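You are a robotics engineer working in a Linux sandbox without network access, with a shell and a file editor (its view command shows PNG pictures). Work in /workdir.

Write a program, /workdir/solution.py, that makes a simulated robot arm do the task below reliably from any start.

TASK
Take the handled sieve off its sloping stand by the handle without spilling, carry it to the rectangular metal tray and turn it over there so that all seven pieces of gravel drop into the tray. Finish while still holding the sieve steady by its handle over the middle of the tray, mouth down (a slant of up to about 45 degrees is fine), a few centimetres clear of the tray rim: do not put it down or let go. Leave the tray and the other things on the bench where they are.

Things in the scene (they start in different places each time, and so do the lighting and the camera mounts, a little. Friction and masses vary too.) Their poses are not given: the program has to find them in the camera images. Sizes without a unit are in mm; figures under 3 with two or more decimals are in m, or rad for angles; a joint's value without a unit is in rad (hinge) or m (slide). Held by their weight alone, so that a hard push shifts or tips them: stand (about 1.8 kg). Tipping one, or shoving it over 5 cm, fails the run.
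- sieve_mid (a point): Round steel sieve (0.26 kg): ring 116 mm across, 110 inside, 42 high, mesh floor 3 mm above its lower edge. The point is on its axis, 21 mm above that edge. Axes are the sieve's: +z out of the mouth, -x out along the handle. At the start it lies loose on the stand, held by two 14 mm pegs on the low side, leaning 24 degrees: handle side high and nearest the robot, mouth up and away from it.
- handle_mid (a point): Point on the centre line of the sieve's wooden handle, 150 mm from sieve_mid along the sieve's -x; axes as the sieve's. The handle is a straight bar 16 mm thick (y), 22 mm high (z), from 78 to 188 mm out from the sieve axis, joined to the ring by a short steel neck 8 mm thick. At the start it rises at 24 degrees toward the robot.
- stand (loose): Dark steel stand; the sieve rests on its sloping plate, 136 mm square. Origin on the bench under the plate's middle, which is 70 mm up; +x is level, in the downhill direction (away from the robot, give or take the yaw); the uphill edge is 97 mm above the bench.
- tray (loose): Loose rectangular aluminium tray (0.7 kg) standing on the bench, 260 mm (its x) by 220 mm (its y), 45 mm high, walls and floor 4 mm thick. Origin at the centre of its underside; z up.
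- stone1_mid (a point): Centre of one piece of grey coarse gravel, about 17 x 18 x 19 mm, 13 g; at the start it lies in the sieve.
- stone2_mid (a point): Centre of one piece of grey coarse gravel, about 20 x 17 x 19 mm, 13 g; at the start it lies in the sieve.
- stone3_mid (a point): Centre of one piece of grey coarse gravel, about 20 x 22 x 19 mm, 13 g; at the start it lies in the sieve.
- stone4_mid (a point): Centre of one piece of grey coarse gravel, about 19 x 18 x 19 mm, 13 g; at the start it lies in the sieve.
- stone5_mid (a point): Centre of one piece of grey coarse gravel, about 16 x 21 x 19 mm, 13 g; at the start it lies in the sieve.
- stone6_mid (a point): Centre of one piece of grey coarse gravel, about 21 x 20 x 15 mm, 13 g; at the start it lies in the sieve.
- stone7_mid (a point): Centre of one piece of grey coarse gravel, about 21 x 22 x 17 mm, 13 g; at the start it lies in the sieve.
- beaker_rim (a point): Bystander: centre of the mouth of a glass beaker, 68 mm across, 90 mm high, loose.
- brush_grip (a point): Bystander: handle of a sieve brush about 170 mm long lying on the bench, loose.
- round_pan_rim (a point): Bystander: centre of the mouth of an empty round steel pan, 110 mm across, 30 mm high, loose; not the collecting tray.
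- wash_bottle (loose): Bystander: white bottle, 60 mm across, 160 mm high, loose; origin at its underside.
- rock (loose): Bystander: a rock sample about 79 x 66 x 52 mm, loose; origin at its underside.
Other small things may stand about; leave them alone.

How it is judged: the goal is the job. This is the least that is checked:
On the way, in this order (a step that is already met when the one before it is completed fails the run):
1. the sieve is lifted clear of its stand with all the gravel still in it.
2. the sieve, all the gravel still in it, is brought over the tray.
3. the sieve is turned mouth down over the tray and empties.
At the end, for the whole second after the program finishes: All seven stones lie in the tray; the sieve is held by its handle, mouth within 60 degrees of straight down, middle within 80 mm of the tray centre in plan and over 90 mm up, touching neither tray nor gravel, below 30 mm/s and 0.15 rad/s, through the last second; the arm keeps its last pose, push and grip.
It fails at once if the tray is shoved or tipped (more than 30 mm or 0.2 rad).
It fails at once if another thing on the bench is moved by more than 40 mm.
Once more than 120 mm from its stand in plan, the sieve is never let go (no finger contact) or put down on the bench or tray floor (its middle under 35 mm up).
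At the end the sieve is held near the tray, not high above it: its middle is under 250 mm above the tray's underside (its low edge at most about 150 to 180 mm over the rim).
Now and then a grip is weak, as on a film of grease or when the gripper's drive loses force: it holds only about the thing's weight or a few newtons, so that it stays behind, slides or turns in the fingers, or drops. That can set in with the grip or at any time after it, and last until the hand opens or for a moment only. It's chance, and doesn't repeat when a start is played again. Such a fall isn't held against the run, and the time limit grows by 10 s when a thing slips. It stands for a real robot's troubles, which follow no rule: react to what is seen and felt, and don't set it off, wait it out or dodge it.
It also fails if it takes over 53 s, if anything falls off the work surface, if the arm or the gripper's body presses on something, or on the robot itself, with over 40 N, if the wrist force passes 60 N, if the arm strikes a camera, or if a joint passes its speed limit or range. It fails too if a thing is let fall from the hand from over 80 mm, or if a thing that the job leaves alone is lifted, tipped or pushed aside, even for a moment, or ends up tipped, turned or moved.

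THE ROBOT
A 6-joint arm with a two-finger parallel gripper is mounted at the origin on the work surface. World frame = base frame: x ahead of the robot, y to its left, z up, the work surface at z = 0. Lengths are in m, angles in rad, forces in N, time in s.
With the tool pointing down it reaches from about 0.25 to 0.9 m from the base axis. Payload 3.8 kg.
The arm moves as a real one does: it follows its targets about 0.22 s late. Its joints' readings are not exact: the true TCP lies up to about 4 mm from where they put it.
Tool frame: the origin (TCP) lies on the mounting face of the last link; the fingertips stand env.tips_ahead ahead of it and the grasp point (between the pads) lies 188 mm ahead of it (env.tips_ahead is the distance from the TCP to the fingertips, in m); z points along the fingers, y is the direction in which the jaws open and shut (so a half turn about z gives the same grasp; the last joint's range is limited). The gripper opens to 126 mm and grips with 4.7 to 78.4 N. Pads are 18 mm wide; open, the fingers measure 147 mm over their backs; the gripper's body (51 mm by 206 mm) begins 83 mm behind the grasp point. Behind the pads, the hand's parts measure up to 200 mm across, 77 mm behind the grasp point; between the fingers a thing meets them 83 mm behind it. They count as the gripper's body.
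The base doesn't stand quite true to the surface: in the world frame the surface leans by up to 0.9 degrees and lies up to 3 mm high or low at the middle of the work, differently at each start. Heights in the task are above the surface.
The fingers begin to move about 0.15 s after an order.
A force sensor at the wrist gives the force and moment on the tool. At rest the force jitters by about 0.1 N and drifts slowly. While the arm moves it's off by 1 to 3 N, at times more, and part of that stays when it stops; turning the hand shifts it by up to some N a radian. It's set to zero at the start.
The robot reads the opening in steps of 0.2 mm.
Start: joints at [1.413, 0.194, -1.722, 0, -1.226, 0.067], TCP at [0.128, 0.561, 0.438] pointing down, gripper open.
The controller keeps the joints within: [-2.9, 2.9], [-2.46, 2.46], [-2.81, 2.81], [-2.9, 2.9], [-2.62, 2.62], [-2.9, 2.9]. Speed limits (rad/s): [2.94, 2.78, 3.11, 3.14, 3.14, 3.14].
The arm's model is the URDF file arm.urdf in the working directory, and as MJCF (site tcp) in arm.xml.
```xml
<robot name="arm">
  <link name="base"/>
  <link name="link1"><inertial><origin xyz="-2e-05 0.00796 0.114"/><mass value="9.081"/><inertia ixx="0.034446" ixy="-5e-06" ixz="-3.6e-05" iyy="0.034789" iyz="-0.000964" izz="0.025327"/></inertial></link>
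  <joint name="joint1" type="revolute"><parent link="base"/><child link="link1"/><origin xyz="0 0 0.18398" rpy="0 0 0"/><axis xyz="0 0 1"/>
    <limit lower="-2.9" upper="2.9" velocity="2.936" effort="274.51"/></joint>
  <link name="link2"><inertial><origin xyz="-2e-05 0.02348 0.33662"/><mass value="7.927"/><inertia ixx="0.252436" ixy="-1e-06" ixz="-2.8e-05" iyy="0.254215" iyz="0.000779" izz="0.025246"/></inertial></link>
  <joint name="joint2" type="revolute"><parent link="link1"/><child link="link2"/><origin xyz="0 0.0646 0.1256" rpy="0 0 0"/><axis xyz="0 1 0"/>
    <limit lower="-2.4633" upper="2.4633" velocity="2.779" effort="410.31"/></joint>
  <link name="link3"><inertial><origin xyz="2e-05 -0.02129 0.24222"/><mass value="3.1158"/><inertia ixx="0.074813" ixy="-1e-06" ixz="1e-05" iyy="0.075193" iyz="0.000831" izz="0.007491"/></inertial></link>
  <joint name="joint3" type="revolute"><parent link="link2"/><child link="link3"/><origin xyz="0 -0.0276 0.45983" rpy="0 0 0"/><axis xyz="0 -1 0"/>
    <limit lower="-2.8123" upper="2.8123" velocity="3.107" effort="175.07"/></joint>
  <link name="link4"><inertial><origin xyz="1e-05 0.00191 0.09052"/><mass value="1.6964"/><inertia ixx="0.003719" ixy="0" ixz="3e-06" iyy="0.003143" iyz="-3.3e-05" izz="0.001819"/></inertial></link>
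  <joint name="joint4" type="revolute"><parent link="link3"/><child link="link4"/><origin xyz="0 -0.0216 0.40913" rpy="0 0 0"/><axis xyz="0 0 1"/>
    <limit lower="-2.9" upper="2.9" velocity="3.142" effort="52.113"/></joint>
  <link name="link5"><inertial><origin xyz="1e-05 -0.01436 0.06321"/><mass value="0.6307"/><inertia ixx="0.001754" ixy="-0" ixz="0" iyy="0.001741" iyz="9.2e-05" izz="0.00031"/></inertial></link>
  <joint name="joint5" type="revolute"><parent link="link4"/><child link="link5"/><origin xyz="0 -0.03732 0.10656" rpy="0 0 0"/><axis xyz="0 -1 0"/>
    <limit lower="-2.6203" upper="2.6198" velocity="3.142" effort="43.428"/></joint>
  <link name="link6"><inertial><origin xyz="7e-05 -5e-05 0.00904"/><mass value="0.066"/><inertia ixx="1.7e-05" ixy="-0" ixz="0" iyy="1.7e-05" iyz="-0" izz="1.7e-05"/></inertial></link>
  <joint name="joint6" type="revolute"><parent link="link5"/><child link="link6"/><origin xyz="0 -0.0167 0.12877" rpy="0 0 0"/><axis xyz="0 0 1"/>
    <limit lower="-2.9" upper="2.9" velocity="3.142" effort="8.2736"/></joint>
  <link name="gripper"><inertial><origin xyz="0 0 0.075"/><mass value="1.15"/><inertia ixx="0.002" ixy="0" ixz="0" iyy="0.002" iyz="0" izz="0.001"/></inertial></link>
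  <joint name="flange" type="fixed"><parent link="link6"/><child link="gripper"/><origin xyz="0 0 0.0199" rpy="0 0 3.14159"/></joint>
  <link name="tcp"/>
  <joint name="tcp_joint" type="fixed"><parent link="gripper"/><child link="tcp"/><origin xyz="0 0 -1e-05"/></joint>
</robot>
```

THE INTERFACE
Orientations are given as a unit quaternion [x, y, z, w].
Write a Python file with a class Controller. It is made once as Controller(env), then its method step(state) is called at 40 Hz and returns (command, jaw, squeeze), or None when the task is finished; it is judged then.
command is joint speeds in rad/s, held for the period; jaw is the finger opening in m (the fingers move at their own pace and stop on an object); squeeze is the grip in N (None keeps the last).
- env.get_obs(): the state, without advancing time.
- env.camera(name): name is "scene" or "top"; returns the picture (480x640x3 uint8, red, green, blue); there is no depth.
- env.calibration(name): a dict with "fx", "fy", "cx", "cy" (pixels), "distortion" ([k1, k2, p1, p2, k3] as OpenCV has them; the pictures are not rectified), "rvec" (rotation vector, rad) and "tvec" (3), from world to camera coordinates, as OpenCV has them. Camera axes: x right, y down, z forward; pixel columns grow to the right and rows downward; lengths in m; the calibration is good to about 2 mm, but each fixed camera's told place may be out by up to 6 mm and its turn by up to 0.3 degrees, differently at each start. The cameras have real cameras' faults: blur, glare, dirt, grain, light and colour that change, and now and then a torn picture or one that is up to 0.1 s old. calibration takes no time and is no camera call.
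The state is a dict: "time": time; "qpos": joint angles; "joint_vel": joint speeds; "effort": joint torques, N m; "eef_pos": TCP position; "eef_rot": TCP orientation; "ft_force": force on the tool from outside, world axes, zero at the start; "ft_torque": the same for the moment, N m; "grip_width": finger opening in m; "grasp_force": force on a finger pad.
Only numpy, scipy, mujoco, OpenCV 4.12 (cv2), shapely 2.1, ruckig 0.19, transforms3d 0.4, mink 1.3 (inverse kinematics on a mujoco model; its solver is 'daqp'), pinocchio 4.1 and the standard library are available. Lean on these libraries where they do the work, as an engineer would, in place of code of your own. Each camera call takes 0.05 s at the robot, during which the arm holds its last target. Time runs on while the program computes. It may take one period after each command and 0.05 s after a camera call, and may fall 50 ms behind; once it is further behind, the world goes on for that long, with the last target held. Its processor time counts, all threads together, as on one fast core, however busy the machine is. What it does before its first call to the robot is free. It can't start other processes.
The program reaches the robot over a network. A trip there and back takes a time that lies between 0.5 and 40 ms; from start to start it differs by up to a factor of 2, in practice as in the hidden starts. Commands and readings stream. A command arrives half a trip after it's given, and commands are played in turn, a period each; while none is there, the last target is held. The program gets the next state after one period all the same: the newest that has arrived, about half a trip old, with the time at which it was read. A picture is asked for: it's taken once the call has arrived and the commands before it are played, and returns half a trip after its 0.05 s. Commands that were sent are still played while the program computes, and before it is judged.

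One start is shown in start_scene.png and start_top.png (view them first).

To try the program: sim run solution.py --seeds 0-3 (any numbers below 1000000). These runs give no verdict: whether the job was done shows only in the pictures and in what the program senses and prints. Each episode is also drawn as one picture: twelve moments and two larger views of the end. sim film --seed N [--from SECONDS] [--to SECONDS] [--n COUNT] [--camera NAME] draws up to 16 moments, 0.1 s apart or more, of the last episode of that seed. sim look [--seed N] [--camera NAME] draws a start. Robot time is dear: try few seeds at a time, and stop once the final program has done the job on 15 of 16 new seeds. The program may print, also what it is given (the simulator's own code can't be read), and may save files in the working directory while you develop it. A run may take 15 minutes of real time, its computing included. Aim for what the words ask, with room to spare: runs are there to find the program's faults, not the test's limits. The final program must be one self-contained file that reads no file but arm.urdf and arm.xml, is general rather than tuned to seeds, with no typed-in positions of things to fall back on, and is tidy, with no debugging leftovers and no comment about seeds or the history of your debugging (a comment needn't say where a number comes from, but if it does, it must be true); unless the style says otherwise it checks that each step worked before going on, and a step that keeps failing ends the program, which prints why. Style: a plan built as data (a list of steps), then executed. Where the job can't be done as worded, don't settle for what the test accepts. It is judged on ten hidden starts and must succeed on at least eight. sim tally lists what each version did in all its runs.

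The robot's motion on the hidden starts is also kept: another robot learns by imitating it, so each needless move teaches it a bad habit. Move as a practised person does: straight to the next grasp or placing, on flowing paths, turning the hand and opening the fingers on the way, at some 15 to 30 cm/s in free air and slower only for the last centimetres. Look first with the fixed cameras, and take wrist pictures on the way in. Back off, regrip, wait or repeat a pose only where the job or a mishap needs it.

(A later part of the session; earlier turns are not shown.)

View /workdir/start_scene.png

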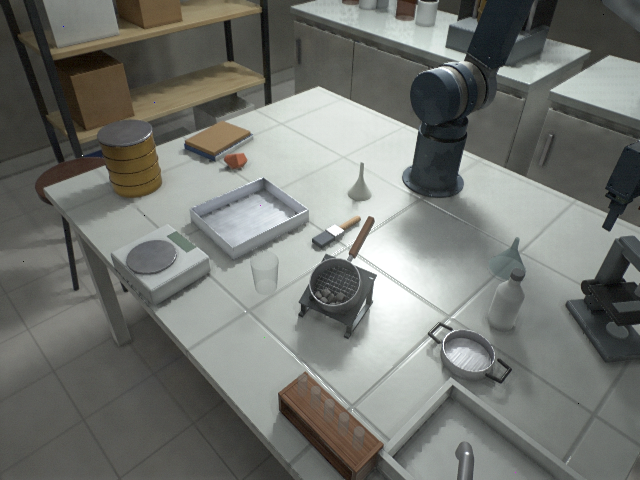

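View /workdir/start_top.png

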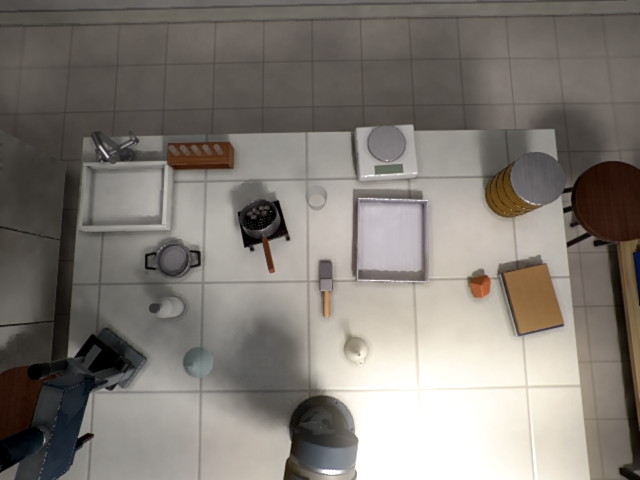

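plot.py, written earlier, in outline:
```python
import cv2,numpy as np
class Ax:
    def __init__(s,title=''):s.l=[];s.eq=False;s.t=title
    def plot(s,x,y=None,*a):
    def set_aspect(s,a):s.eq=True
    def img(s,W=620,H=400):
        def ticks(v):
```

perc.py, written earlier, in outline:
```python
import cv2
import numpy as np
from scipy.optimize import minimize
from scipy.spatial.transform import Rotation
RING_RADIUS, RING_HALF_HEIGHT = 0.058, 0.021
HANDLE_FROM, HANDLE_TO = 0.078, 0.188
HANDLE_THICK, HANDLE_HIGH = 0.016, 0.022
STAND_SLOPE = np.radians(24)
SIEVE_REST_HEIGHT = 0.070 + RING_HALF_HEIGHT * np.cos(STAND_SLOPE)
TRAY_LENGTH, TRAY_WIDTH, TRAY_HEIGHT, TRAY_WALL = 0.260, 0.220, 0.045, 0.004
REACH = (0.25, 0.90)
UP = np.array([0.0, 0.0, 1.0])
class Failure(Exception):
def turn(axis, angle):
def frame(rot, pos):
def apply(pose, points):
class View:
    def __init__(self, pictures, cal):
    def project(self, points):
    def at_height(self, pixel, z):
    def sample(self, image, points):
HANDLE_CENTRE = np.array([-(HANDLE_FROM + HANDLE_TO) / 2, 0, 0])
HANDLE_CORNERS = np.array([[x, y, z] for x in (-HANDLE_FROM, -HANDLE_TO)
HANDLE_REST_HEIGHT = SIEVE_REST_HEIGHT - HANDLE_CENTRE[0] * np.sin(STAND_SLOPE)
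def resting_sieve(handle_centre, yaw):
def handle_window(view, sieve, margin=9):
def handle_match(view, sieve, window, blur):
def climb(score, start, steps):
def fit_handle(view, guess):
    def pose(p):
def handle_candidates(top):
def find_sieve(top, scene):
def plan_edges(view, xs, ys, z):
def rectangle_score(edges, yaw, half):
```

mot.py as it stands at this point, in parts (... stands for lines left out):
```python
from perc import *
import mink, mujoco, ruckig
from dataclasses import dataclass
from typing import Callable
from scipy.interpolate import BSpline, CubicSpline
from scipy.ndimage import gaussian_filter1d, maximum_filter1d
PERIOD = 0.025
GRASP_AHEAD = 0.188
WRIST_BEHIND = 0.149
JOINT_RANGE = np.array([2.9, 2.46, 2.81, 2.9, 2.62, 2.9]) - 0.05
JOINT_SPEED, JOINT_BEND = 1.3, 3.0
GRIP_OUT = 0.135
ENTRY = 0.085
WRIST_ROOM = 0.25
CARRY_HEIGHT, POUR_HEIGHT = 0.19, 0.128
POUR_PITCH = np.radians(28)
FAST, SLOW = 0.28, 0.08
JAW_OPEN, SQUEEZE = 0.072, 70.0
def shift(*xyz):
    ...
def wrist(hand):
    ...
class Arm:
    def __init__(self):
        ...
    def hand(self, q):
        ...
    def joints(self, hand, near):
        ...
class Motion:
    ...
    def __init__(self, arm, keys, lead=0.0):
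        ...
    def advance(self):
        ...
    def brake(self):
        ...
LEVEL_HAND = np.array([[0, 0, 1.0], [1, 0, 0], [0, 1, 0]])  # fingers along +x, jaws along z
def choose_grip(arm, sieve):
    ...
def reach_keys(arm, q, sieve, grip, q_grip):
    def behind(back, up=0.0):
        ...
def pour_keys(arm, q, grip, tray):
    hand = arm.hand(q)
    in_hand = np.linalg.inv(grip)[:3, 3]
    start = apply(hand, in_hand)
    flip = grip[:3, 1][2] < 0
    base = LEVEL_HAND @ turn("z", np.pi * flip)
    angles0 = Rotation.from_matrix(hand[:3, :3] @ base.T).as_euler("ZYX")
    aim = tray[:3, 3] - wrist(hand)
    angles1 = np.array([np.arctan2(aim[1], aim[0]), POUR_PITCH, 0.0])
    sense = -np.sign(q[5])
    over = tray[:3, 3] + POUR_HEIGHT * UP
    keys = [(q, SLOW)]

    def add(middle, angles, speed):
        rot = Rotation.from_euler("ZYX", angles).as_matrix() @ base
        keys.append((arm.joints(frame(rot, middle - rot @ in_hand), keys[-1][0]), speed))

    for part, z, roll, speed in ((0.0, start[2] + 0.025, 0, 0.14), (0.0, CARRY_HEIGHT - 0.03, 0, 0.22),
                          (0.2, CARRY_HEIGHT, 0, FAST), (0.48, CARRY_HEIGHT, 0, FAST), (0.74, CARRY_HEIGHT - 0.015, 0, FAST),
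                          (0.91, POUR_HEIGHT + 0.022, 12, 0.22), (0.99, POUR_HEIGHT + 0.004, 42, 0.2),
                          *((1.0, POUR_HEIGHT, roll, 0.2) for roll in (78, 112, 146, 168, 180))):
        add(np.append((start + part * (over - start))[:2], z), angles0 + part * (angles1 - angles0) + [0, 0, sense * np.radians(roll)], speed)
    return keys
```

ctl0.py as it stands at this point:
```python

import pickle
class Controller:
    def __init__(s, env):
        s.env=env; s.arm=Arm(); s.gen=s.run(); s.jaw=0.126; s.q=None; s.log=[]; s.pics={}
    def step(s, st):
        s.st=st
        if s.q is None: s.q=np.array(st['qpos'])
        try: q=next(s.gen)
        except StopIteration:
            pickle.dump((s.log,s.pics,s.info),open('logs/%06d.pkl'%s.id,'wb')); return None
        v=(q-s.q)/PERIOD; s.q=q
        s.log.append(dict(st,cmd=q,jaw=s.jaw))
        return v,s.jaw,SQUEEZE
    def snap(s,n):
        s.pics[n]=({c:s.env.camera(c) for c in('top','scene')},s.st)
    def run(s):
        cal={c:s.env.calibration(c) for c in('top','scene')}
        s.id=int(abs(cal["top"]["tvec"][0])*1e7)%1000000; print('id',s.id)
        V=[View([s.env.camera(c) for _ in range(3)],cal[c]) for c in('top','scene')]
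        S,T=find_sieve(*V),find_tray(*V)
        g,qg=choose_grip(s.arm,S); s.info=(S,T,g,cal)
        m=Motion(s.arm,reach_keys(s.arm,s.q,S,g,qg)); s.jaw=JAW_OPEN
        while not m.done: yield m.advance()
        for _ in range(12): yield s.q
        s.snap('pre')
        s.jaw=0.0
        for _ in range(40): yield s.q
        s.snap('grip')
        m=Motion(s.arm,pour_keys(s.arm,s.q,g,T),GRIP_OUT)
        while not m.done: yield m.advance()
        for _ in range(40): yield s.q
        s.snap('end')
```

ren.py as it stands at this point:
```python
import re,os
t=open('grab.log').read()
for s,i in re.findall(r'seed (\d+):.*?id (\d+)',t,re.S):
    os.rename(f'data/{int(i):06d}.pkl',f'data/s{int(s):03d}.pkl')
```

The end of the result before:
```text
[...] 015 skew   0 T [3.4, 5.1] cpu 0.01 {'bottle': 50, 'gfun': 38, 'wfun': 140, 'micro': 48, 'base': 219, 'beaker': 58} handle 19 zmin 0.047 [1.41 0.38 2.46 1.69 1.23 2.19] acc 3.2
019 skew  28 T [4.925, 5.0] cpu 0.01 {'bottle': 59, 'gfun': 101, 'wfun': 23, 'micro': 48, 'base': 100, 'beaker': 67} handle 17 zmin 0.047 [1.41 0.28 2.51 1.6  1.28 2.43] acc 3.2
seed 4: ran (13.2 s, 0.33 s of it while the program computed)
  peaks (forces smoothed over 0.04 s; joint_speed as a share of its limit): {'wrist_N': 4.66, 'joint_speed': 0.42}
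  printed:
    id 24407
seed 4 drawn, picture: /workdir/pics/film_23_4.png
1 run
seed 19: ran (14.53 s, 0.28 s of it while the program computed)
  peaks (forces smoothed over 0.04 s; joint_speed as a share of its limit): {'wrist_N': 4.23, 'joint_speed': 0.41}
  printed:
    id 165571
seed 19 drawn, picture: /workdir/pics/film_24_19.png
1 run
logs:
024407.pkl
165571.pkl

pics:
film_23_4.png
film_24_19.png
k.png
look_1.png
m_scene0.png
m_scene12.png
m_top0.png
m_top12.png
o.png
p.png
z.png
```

```bash
cd /workdir; cat > pl.py <<'E'
import pickle,sys,numpy as np,cv2
from plot import *
from scipy.spatial.transform import Rotation as R
ax=[];ims=[]
for f in sys.argv[1:]:
    log,pics,info=pickle.load(open(f,'rb'))
    g=lambda k:np.array([l[k] for l in log]);t=g('time');Rm=R.from_quat(g('eef_rot')).as_matrix()
    for n,y in(('F',g('ft_force')),('M world',g('ft_torque')),('M tool',np.einsum('nij,ni->nj',Rm,g('ft_torque'))),('width mm, force',np.stack([g('grip_width')*1e3,g('grasp_force')],1)),('cmd-q',g('cmd')-g('qpos')),('qvel',g('joint_vel'))):
        a=Ax(n);a.plot(t,y);ax.append(a)
    print(log[-1]['cmd']-log[-1]['qpos'],log[-1]['grip_width'],log[-1]['grasp_force'])
    ims.append(np.vstack([np.hstack([cv2.resize(p[c][120:360,160:480,::-1],None,fx=2,fy=2,interpolation=cv2.INTER_CUBIC) for p,_ in pics.values()]) for c in('top','scene')]))
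save(ax,'pics/l.png');cv2.imwrite('pics/i.png',np.vstack(ims))
E
python pl.py logs/024407.pkl logs/165571.pkl
```

View /workdir/pics/film_23_4.png

View /workdir/pics/l.png

View /workdir/pics/i.png

```text
[ 1.97478710e-03  7.55169037e-04 -1.36547784e-03 -3.43166557e-04
  1.23339502e-04  2.65848376e-07] 0.02162 70.01507626846433
[-6.47896322e-06  7.78405896e-04 -1.57907052e-03  4.06294716e-04
 -1.38090557e-04  3.00114702e-05] 0.02139 70.01881388918264
```

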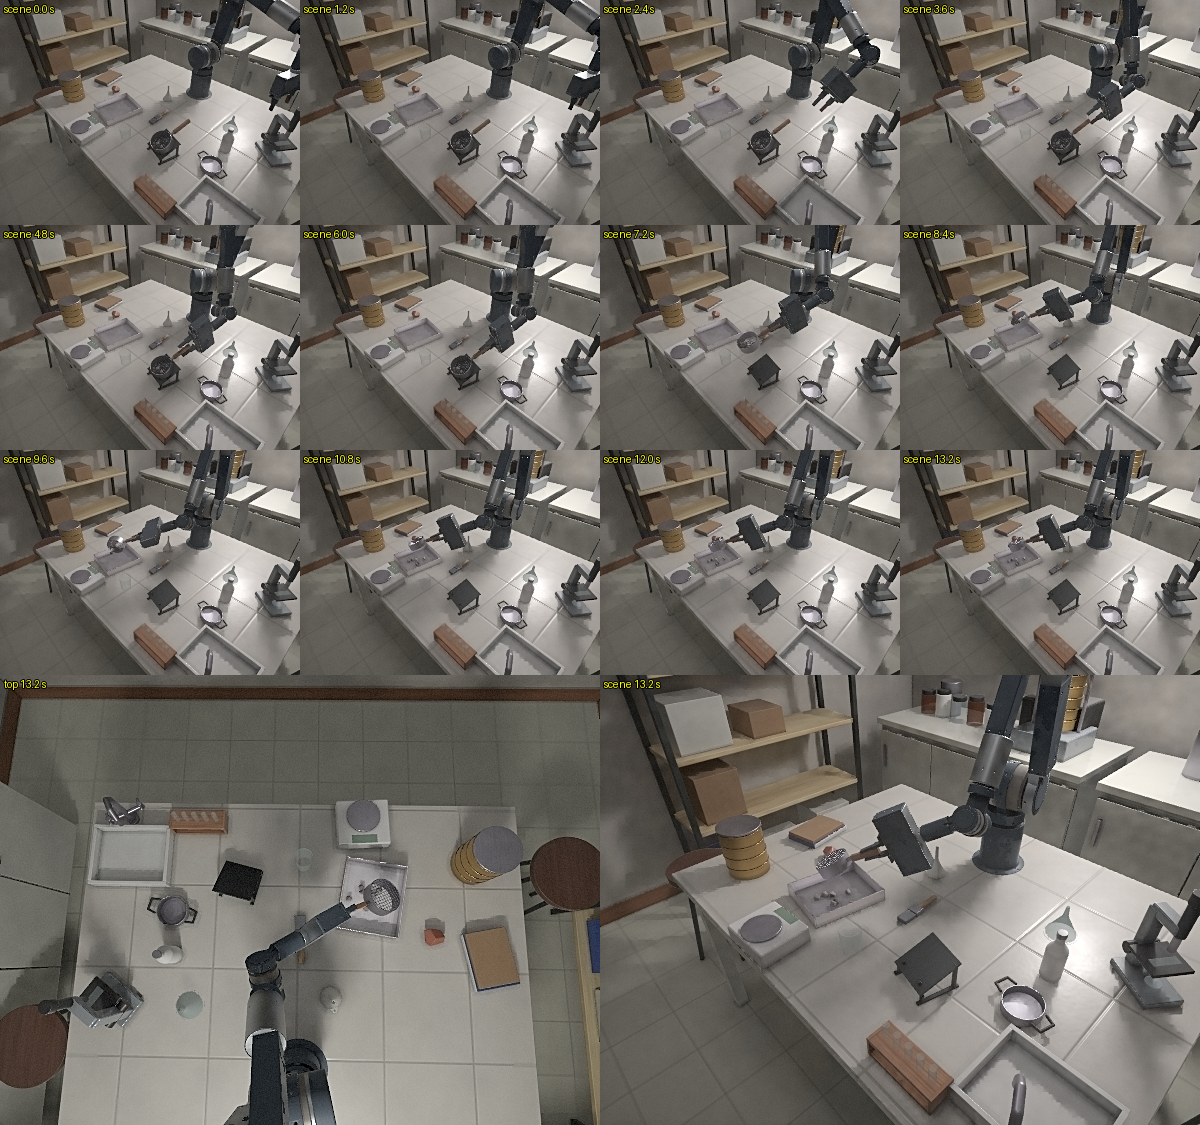

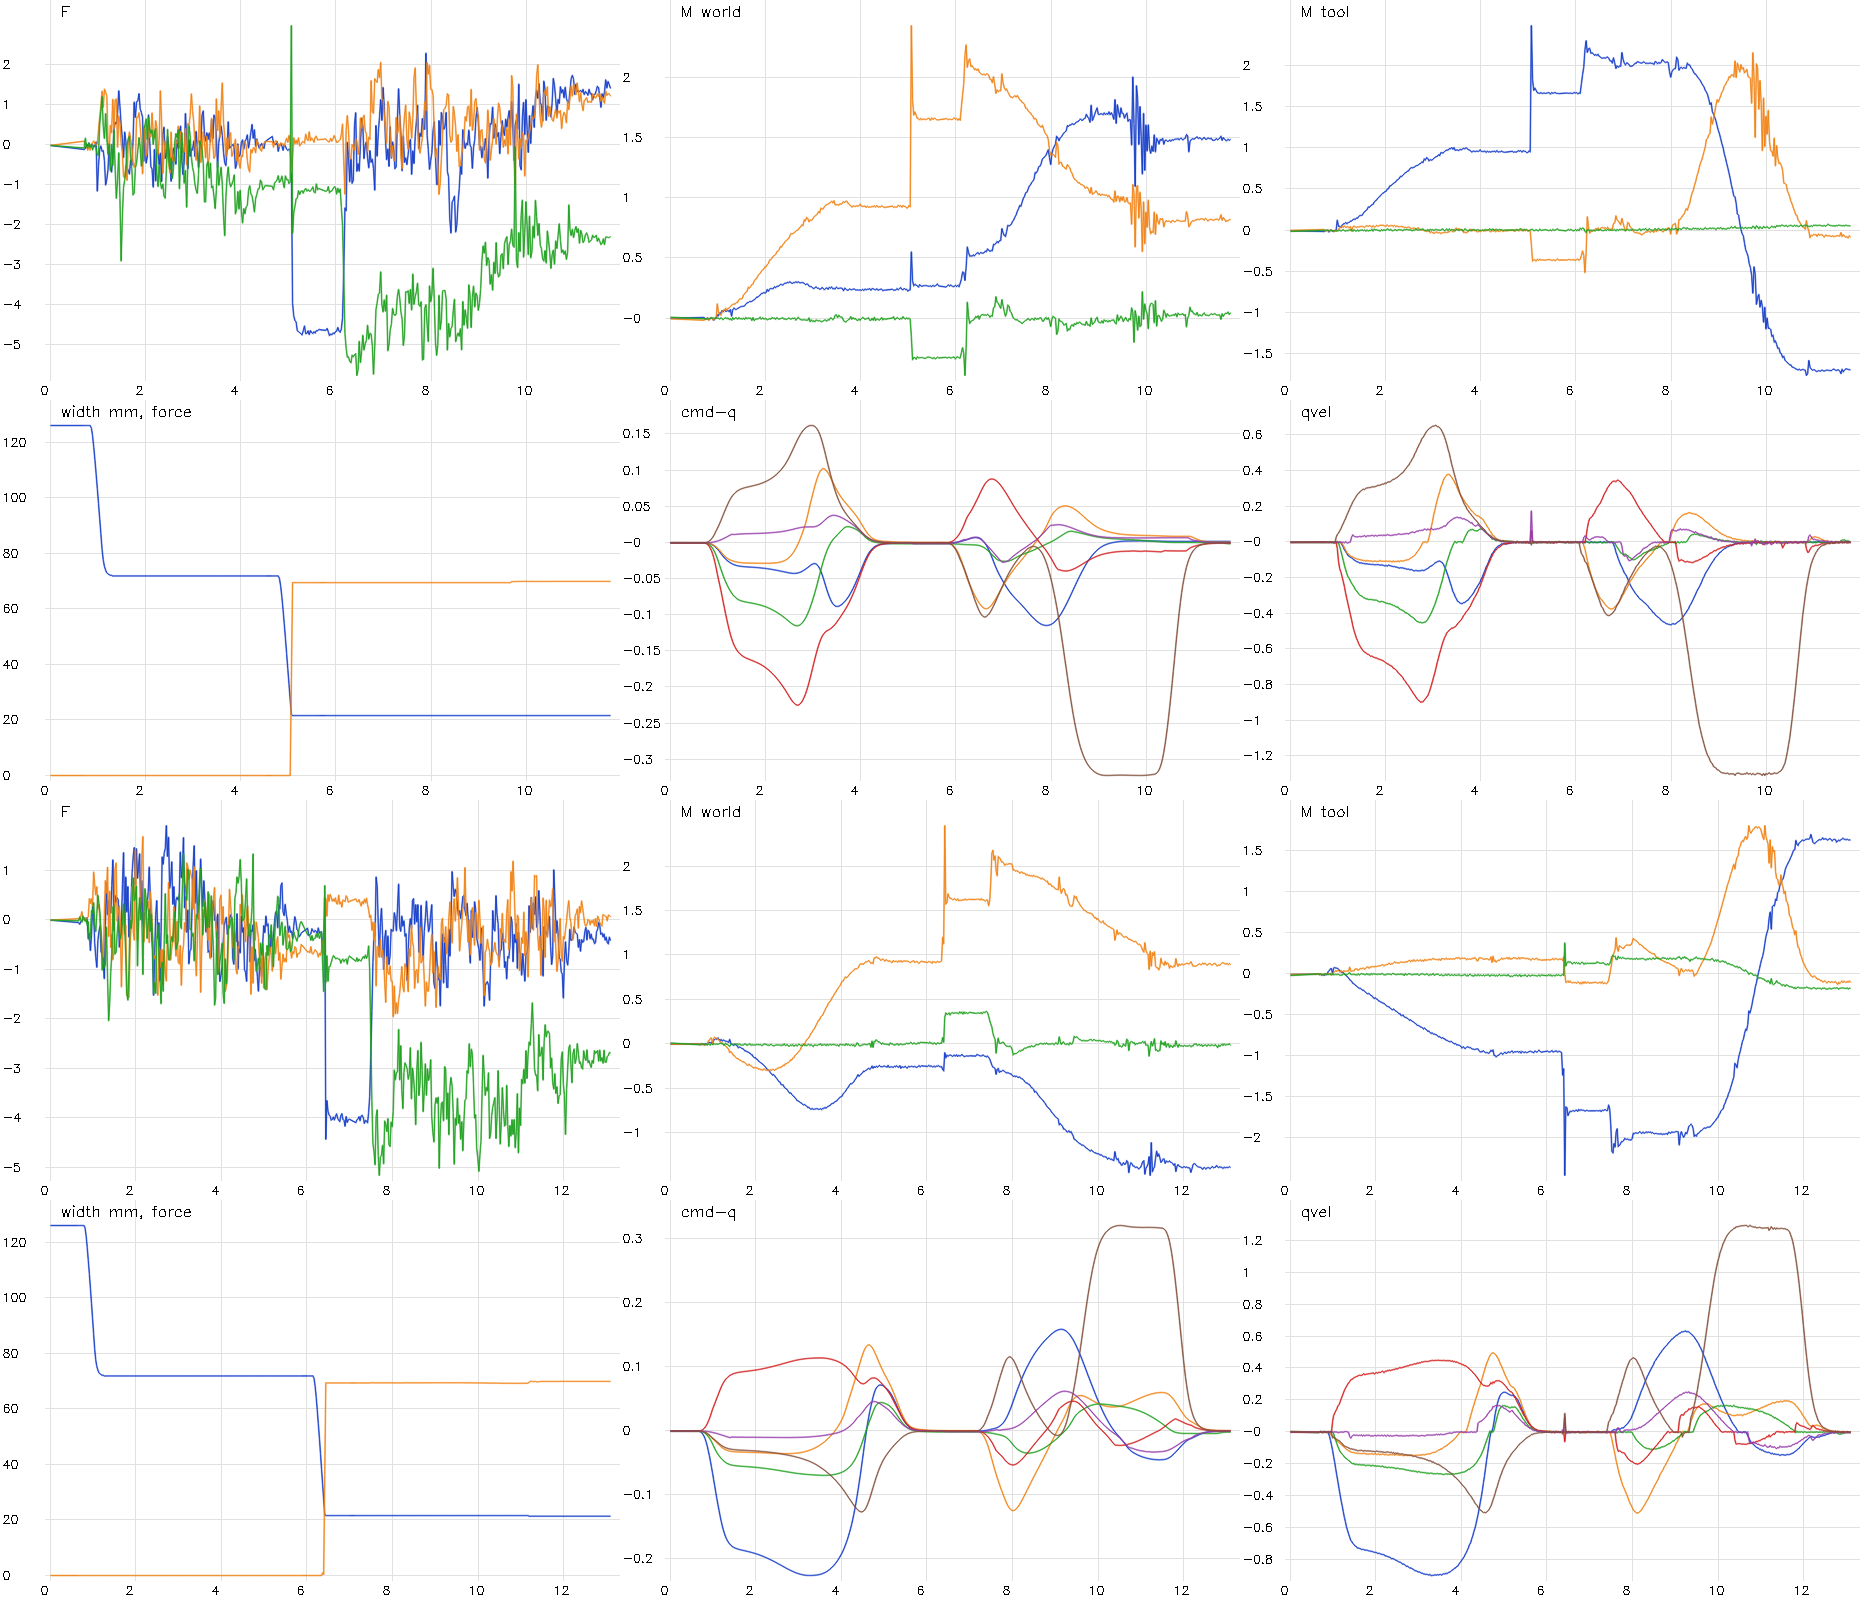

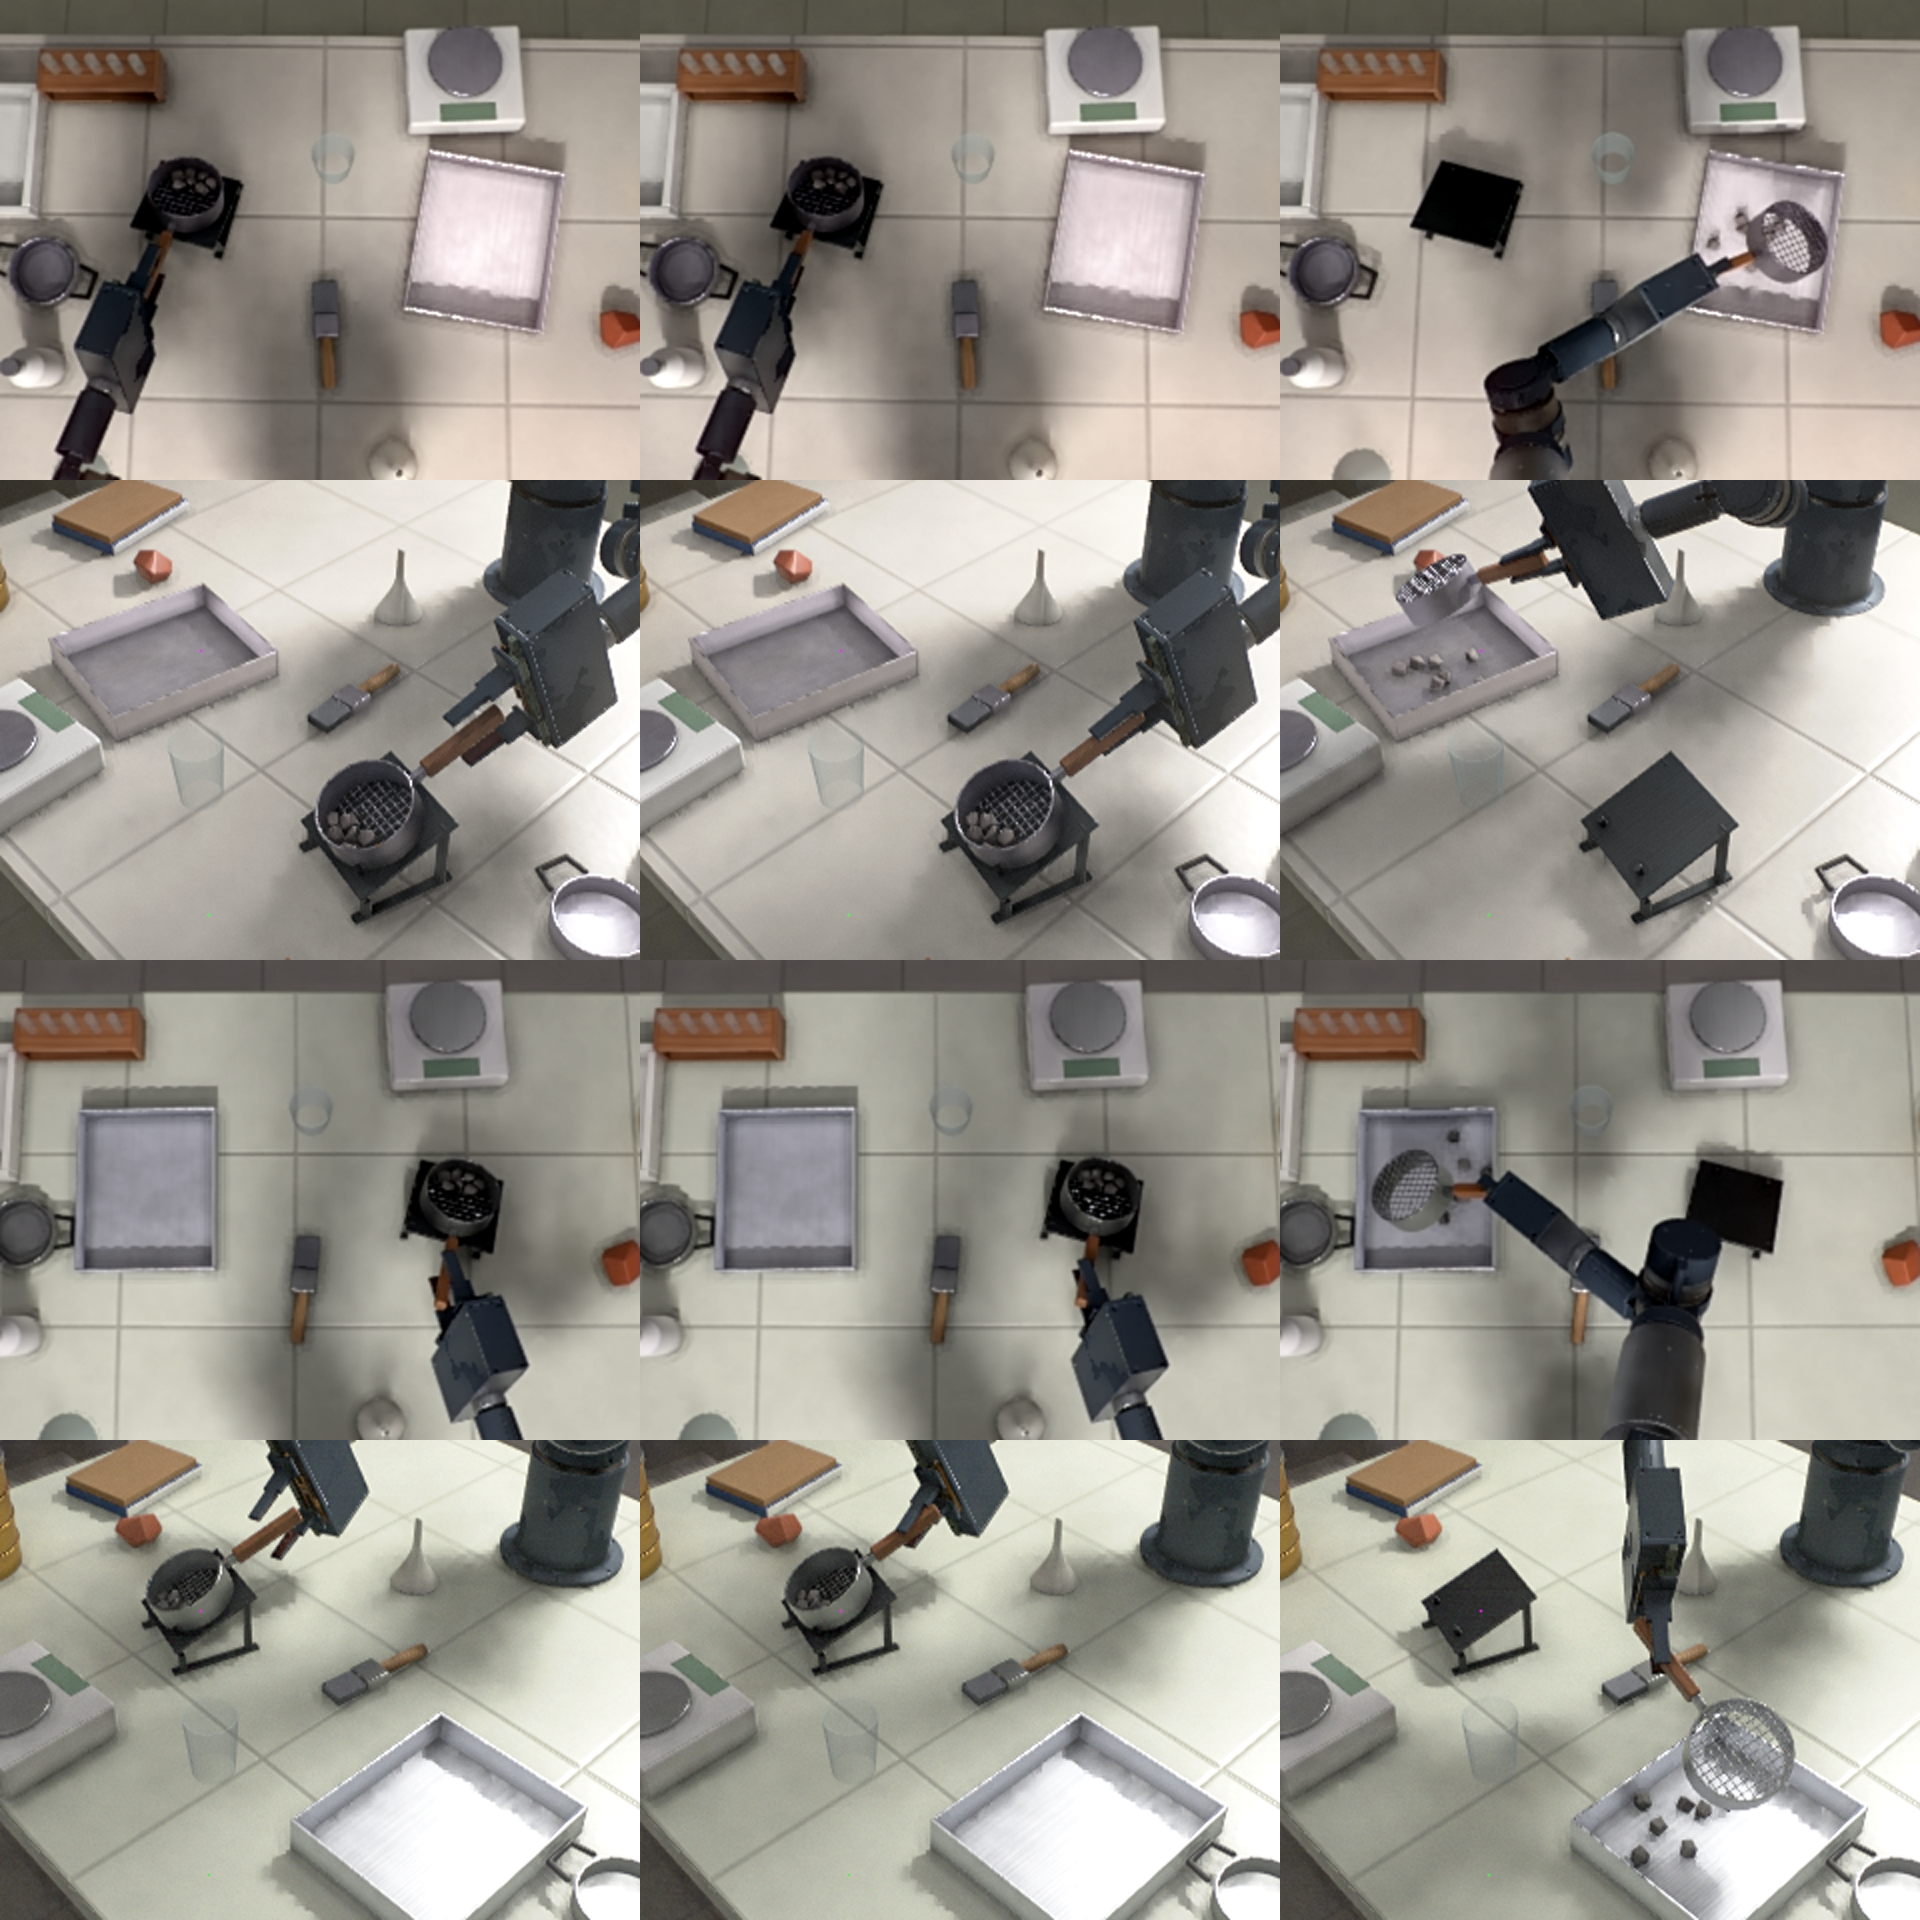

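```bash
cd /workdir; python - <<'E'
s=open('mot.py').read()
s=s.replace('''    over = tray[:3, 3] + POUR_HEIGHT * UP
''','''    over = tray[:3, 3] + POUR_HEIGHT * UP + turn("z", angles1[0]) @ [0.012, sense * 0.022, 0]
''')
open('mot.py','w').write(s)
s=open('ctl0.py').read()
s=s.replace('''        for _ in range(12): yield s.q
        s.snap('pre')
        s.jaw=0.0
        for _ in range(40): yield s.q
        s.snap('grip')
''','''        s.jaw=0.0
        for _ in range(20): yield s.q
''').replace("for _ in range(40): yield s.q\n        s.snap('end')","for _ in range(24): yield s.q\n        s.snap('end')")
s=s.replace("        S,T=find","        s.pics['start']=({c:v.rgb.astype(np.uint8) for c,v in zip(('top','scene'),V)},s.st)\n        S,T=find")
open('ctl0.py','w').write(s)
E
cat > go.sh <<'E'
#!/bin/bash
# usage: go.sh prog seeds
sim run $1 --seeds $2 > run.log; python - <<'P'
import re,os,glob
t=open('run.log').read()
for blk in re.split(r'(?=^seed \d+: )',t,flags=re.M):
    m=re.search(r'seed (\d+):.*?id (\d+)',blk,re.S)
    if m and os.path.exists(f'logs/{int(m[2]):06d}.pkl'): os.rename(f'logs/{int(m[2]):06d}.pkl',f'logs/s{int(m[1]):03d}.pkl')
P
grep -v -e '^    id ' -e 'printed:' run.log | sed 's/peaks.*limit): //'
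E
chmod +x go.sh
cat > ends.py <<'E'
import pickle,sys,numpy as np,cv2
from perc import *
from plot import *
tiles=[];ax=[]
for f in sys.argv[1:]:
    log,pics,(S,T,g,cal)=pickle.load(open(f'logs/s{int(f):03d}.pkl','rb'))
    row=[]
    for c,r in(('top',66),('scene',90)):
        v=View([pics['end'][0][c]],cal[c]);u=v.project(T[:3,3]+[0,0,.05]).astype(int)
        row.append(cv2.resize(np.ascontiguousarray(v.rgb[u[1]-r:u[1]+r,u[0]-r:u[0]+r,::-1]).astype(np.uint8),(330,330),interpolation=cv2.INTER_CUBIC))
    t=np.hstack(row);cv2.putText(t,f,(4,20),0,.7,(0,0,255),2);tiles.append(t)
    G=lambda k:np.array([l[k] for l in log]);Rm=Rotation.from_quat(G('eef_rot')).as_matrix()
    a=Ax(f+' Mtool, width/20, force/40');a.plot(G('time'),np.column_stack([np.einsum('nij,ni->nj',Rm,G('ft_torque')),np.minimum(G('grip_width')*50,2.5),G('grasp_force')/40]));ax.append(a)
while len(tiles)%3:tiles.append(tiles[0]*0);ax.append(Ax())
cv2.imwrite('pics/e.png',np.vstack([np.hstack(tiles[i:i+3]) for i in range(0,len(tiles),3)]));save(ax,'pics/l.png',H=280)
E
(cat perc.py; tail -n +2 mot.py; cat ctl0.py) > dev.py; ./go.sh dev.py 20-31; python ends.py $(seq 20 31)
```

View /workdir/pics/e.png

View /workdir/pics/l.png

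```text
seed 20: ran (13.64 s, 0.3 s of it while the program computed)
  {'wrist_N': 12.5, 'joint_speed': 0.41}
seed 21: ran (11.62 s, 0.26 s of it while the program computed)
  {'wrist_N': 5.11, 'joint_speed': 0.42}
seed 22: ran (13.08 s, 0.27 s of it while the program computed)
  {'wrist_N': 7.12, 'joint_speed': 0.41}
seed 23: ran (11.6 s, 0.29 s of it while the program computed)
  {'wrist_N': 5.72, 'joint_speed': 0.42}
seed 24: ran (13.25 s, 0.25 s of it while the program computed)
  {'wrist_N': 4.99, 'joint_speed': 0.42}
seed 25: ran (11.8 s, 0.28 s of it while the program computed)
  {'wrist_N': 5.39, 'joint_speed': 0.41}
seed 26: ran (11.85 s, 0.27 s of it while the program computed)
  {'wrist_N': 5.08, 'joint_speed': 0.42}
seed 27: ran (13.03 s, 0.27 s of it while the program computed)
  {'wrist_N': 4.7, 'joint_speed': 0.42}
seed 28: ran (11.72 s, 0.28 s of it while the program computed)
  {'wrist_N': 6.58, 'joint_speed': 0.42}
seed 29: ran (11.81 s, 0.27 s of it while the program computed)
  {'wrist_N': 4.89, 'joint_speed': 0.41}
seed 30: ran (11.69 s, 0.25 s of it while the program computed)
  {'wrist_N': 4.33, 'joint_speed': 0.42}
seed 31: ran (13.37 s, 0.22 s of it while the program computed)
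  {'wrist_N': 5.77, 'joint_speed': 0.42}
seed 20 drawn, picture: /workdir/pics/film_36_20.png
seed 21 drawn, picture: /workdir/pics/film_36_21.png
seed 22 drawn, picture: /workdir/pics/film_36_22.png
seed 23 drawn, picture: /workdir/pics/film_36_23.png
seed 24 drawn, picture: /workdir/pics/film_36_24.png
seed 25 drawn, picture: /workdir/pics/film_36_25.png
seed 26 drawn, picture: /workdir/pics/film_36_26.png
seed 27 drawn, picture: /workdir/pics/film_36_27.png
seed 28 drawn, picture: /workdir/pics/film_36_28.png
seed 29 drawn, picture: /workdir/pics/film_36_29.png
seed 30 drawn, picture: /workdir/pics/film_36_30.png
seed 31 drawn, picture: /workdir/pics/film_36_31.png
12 run
```

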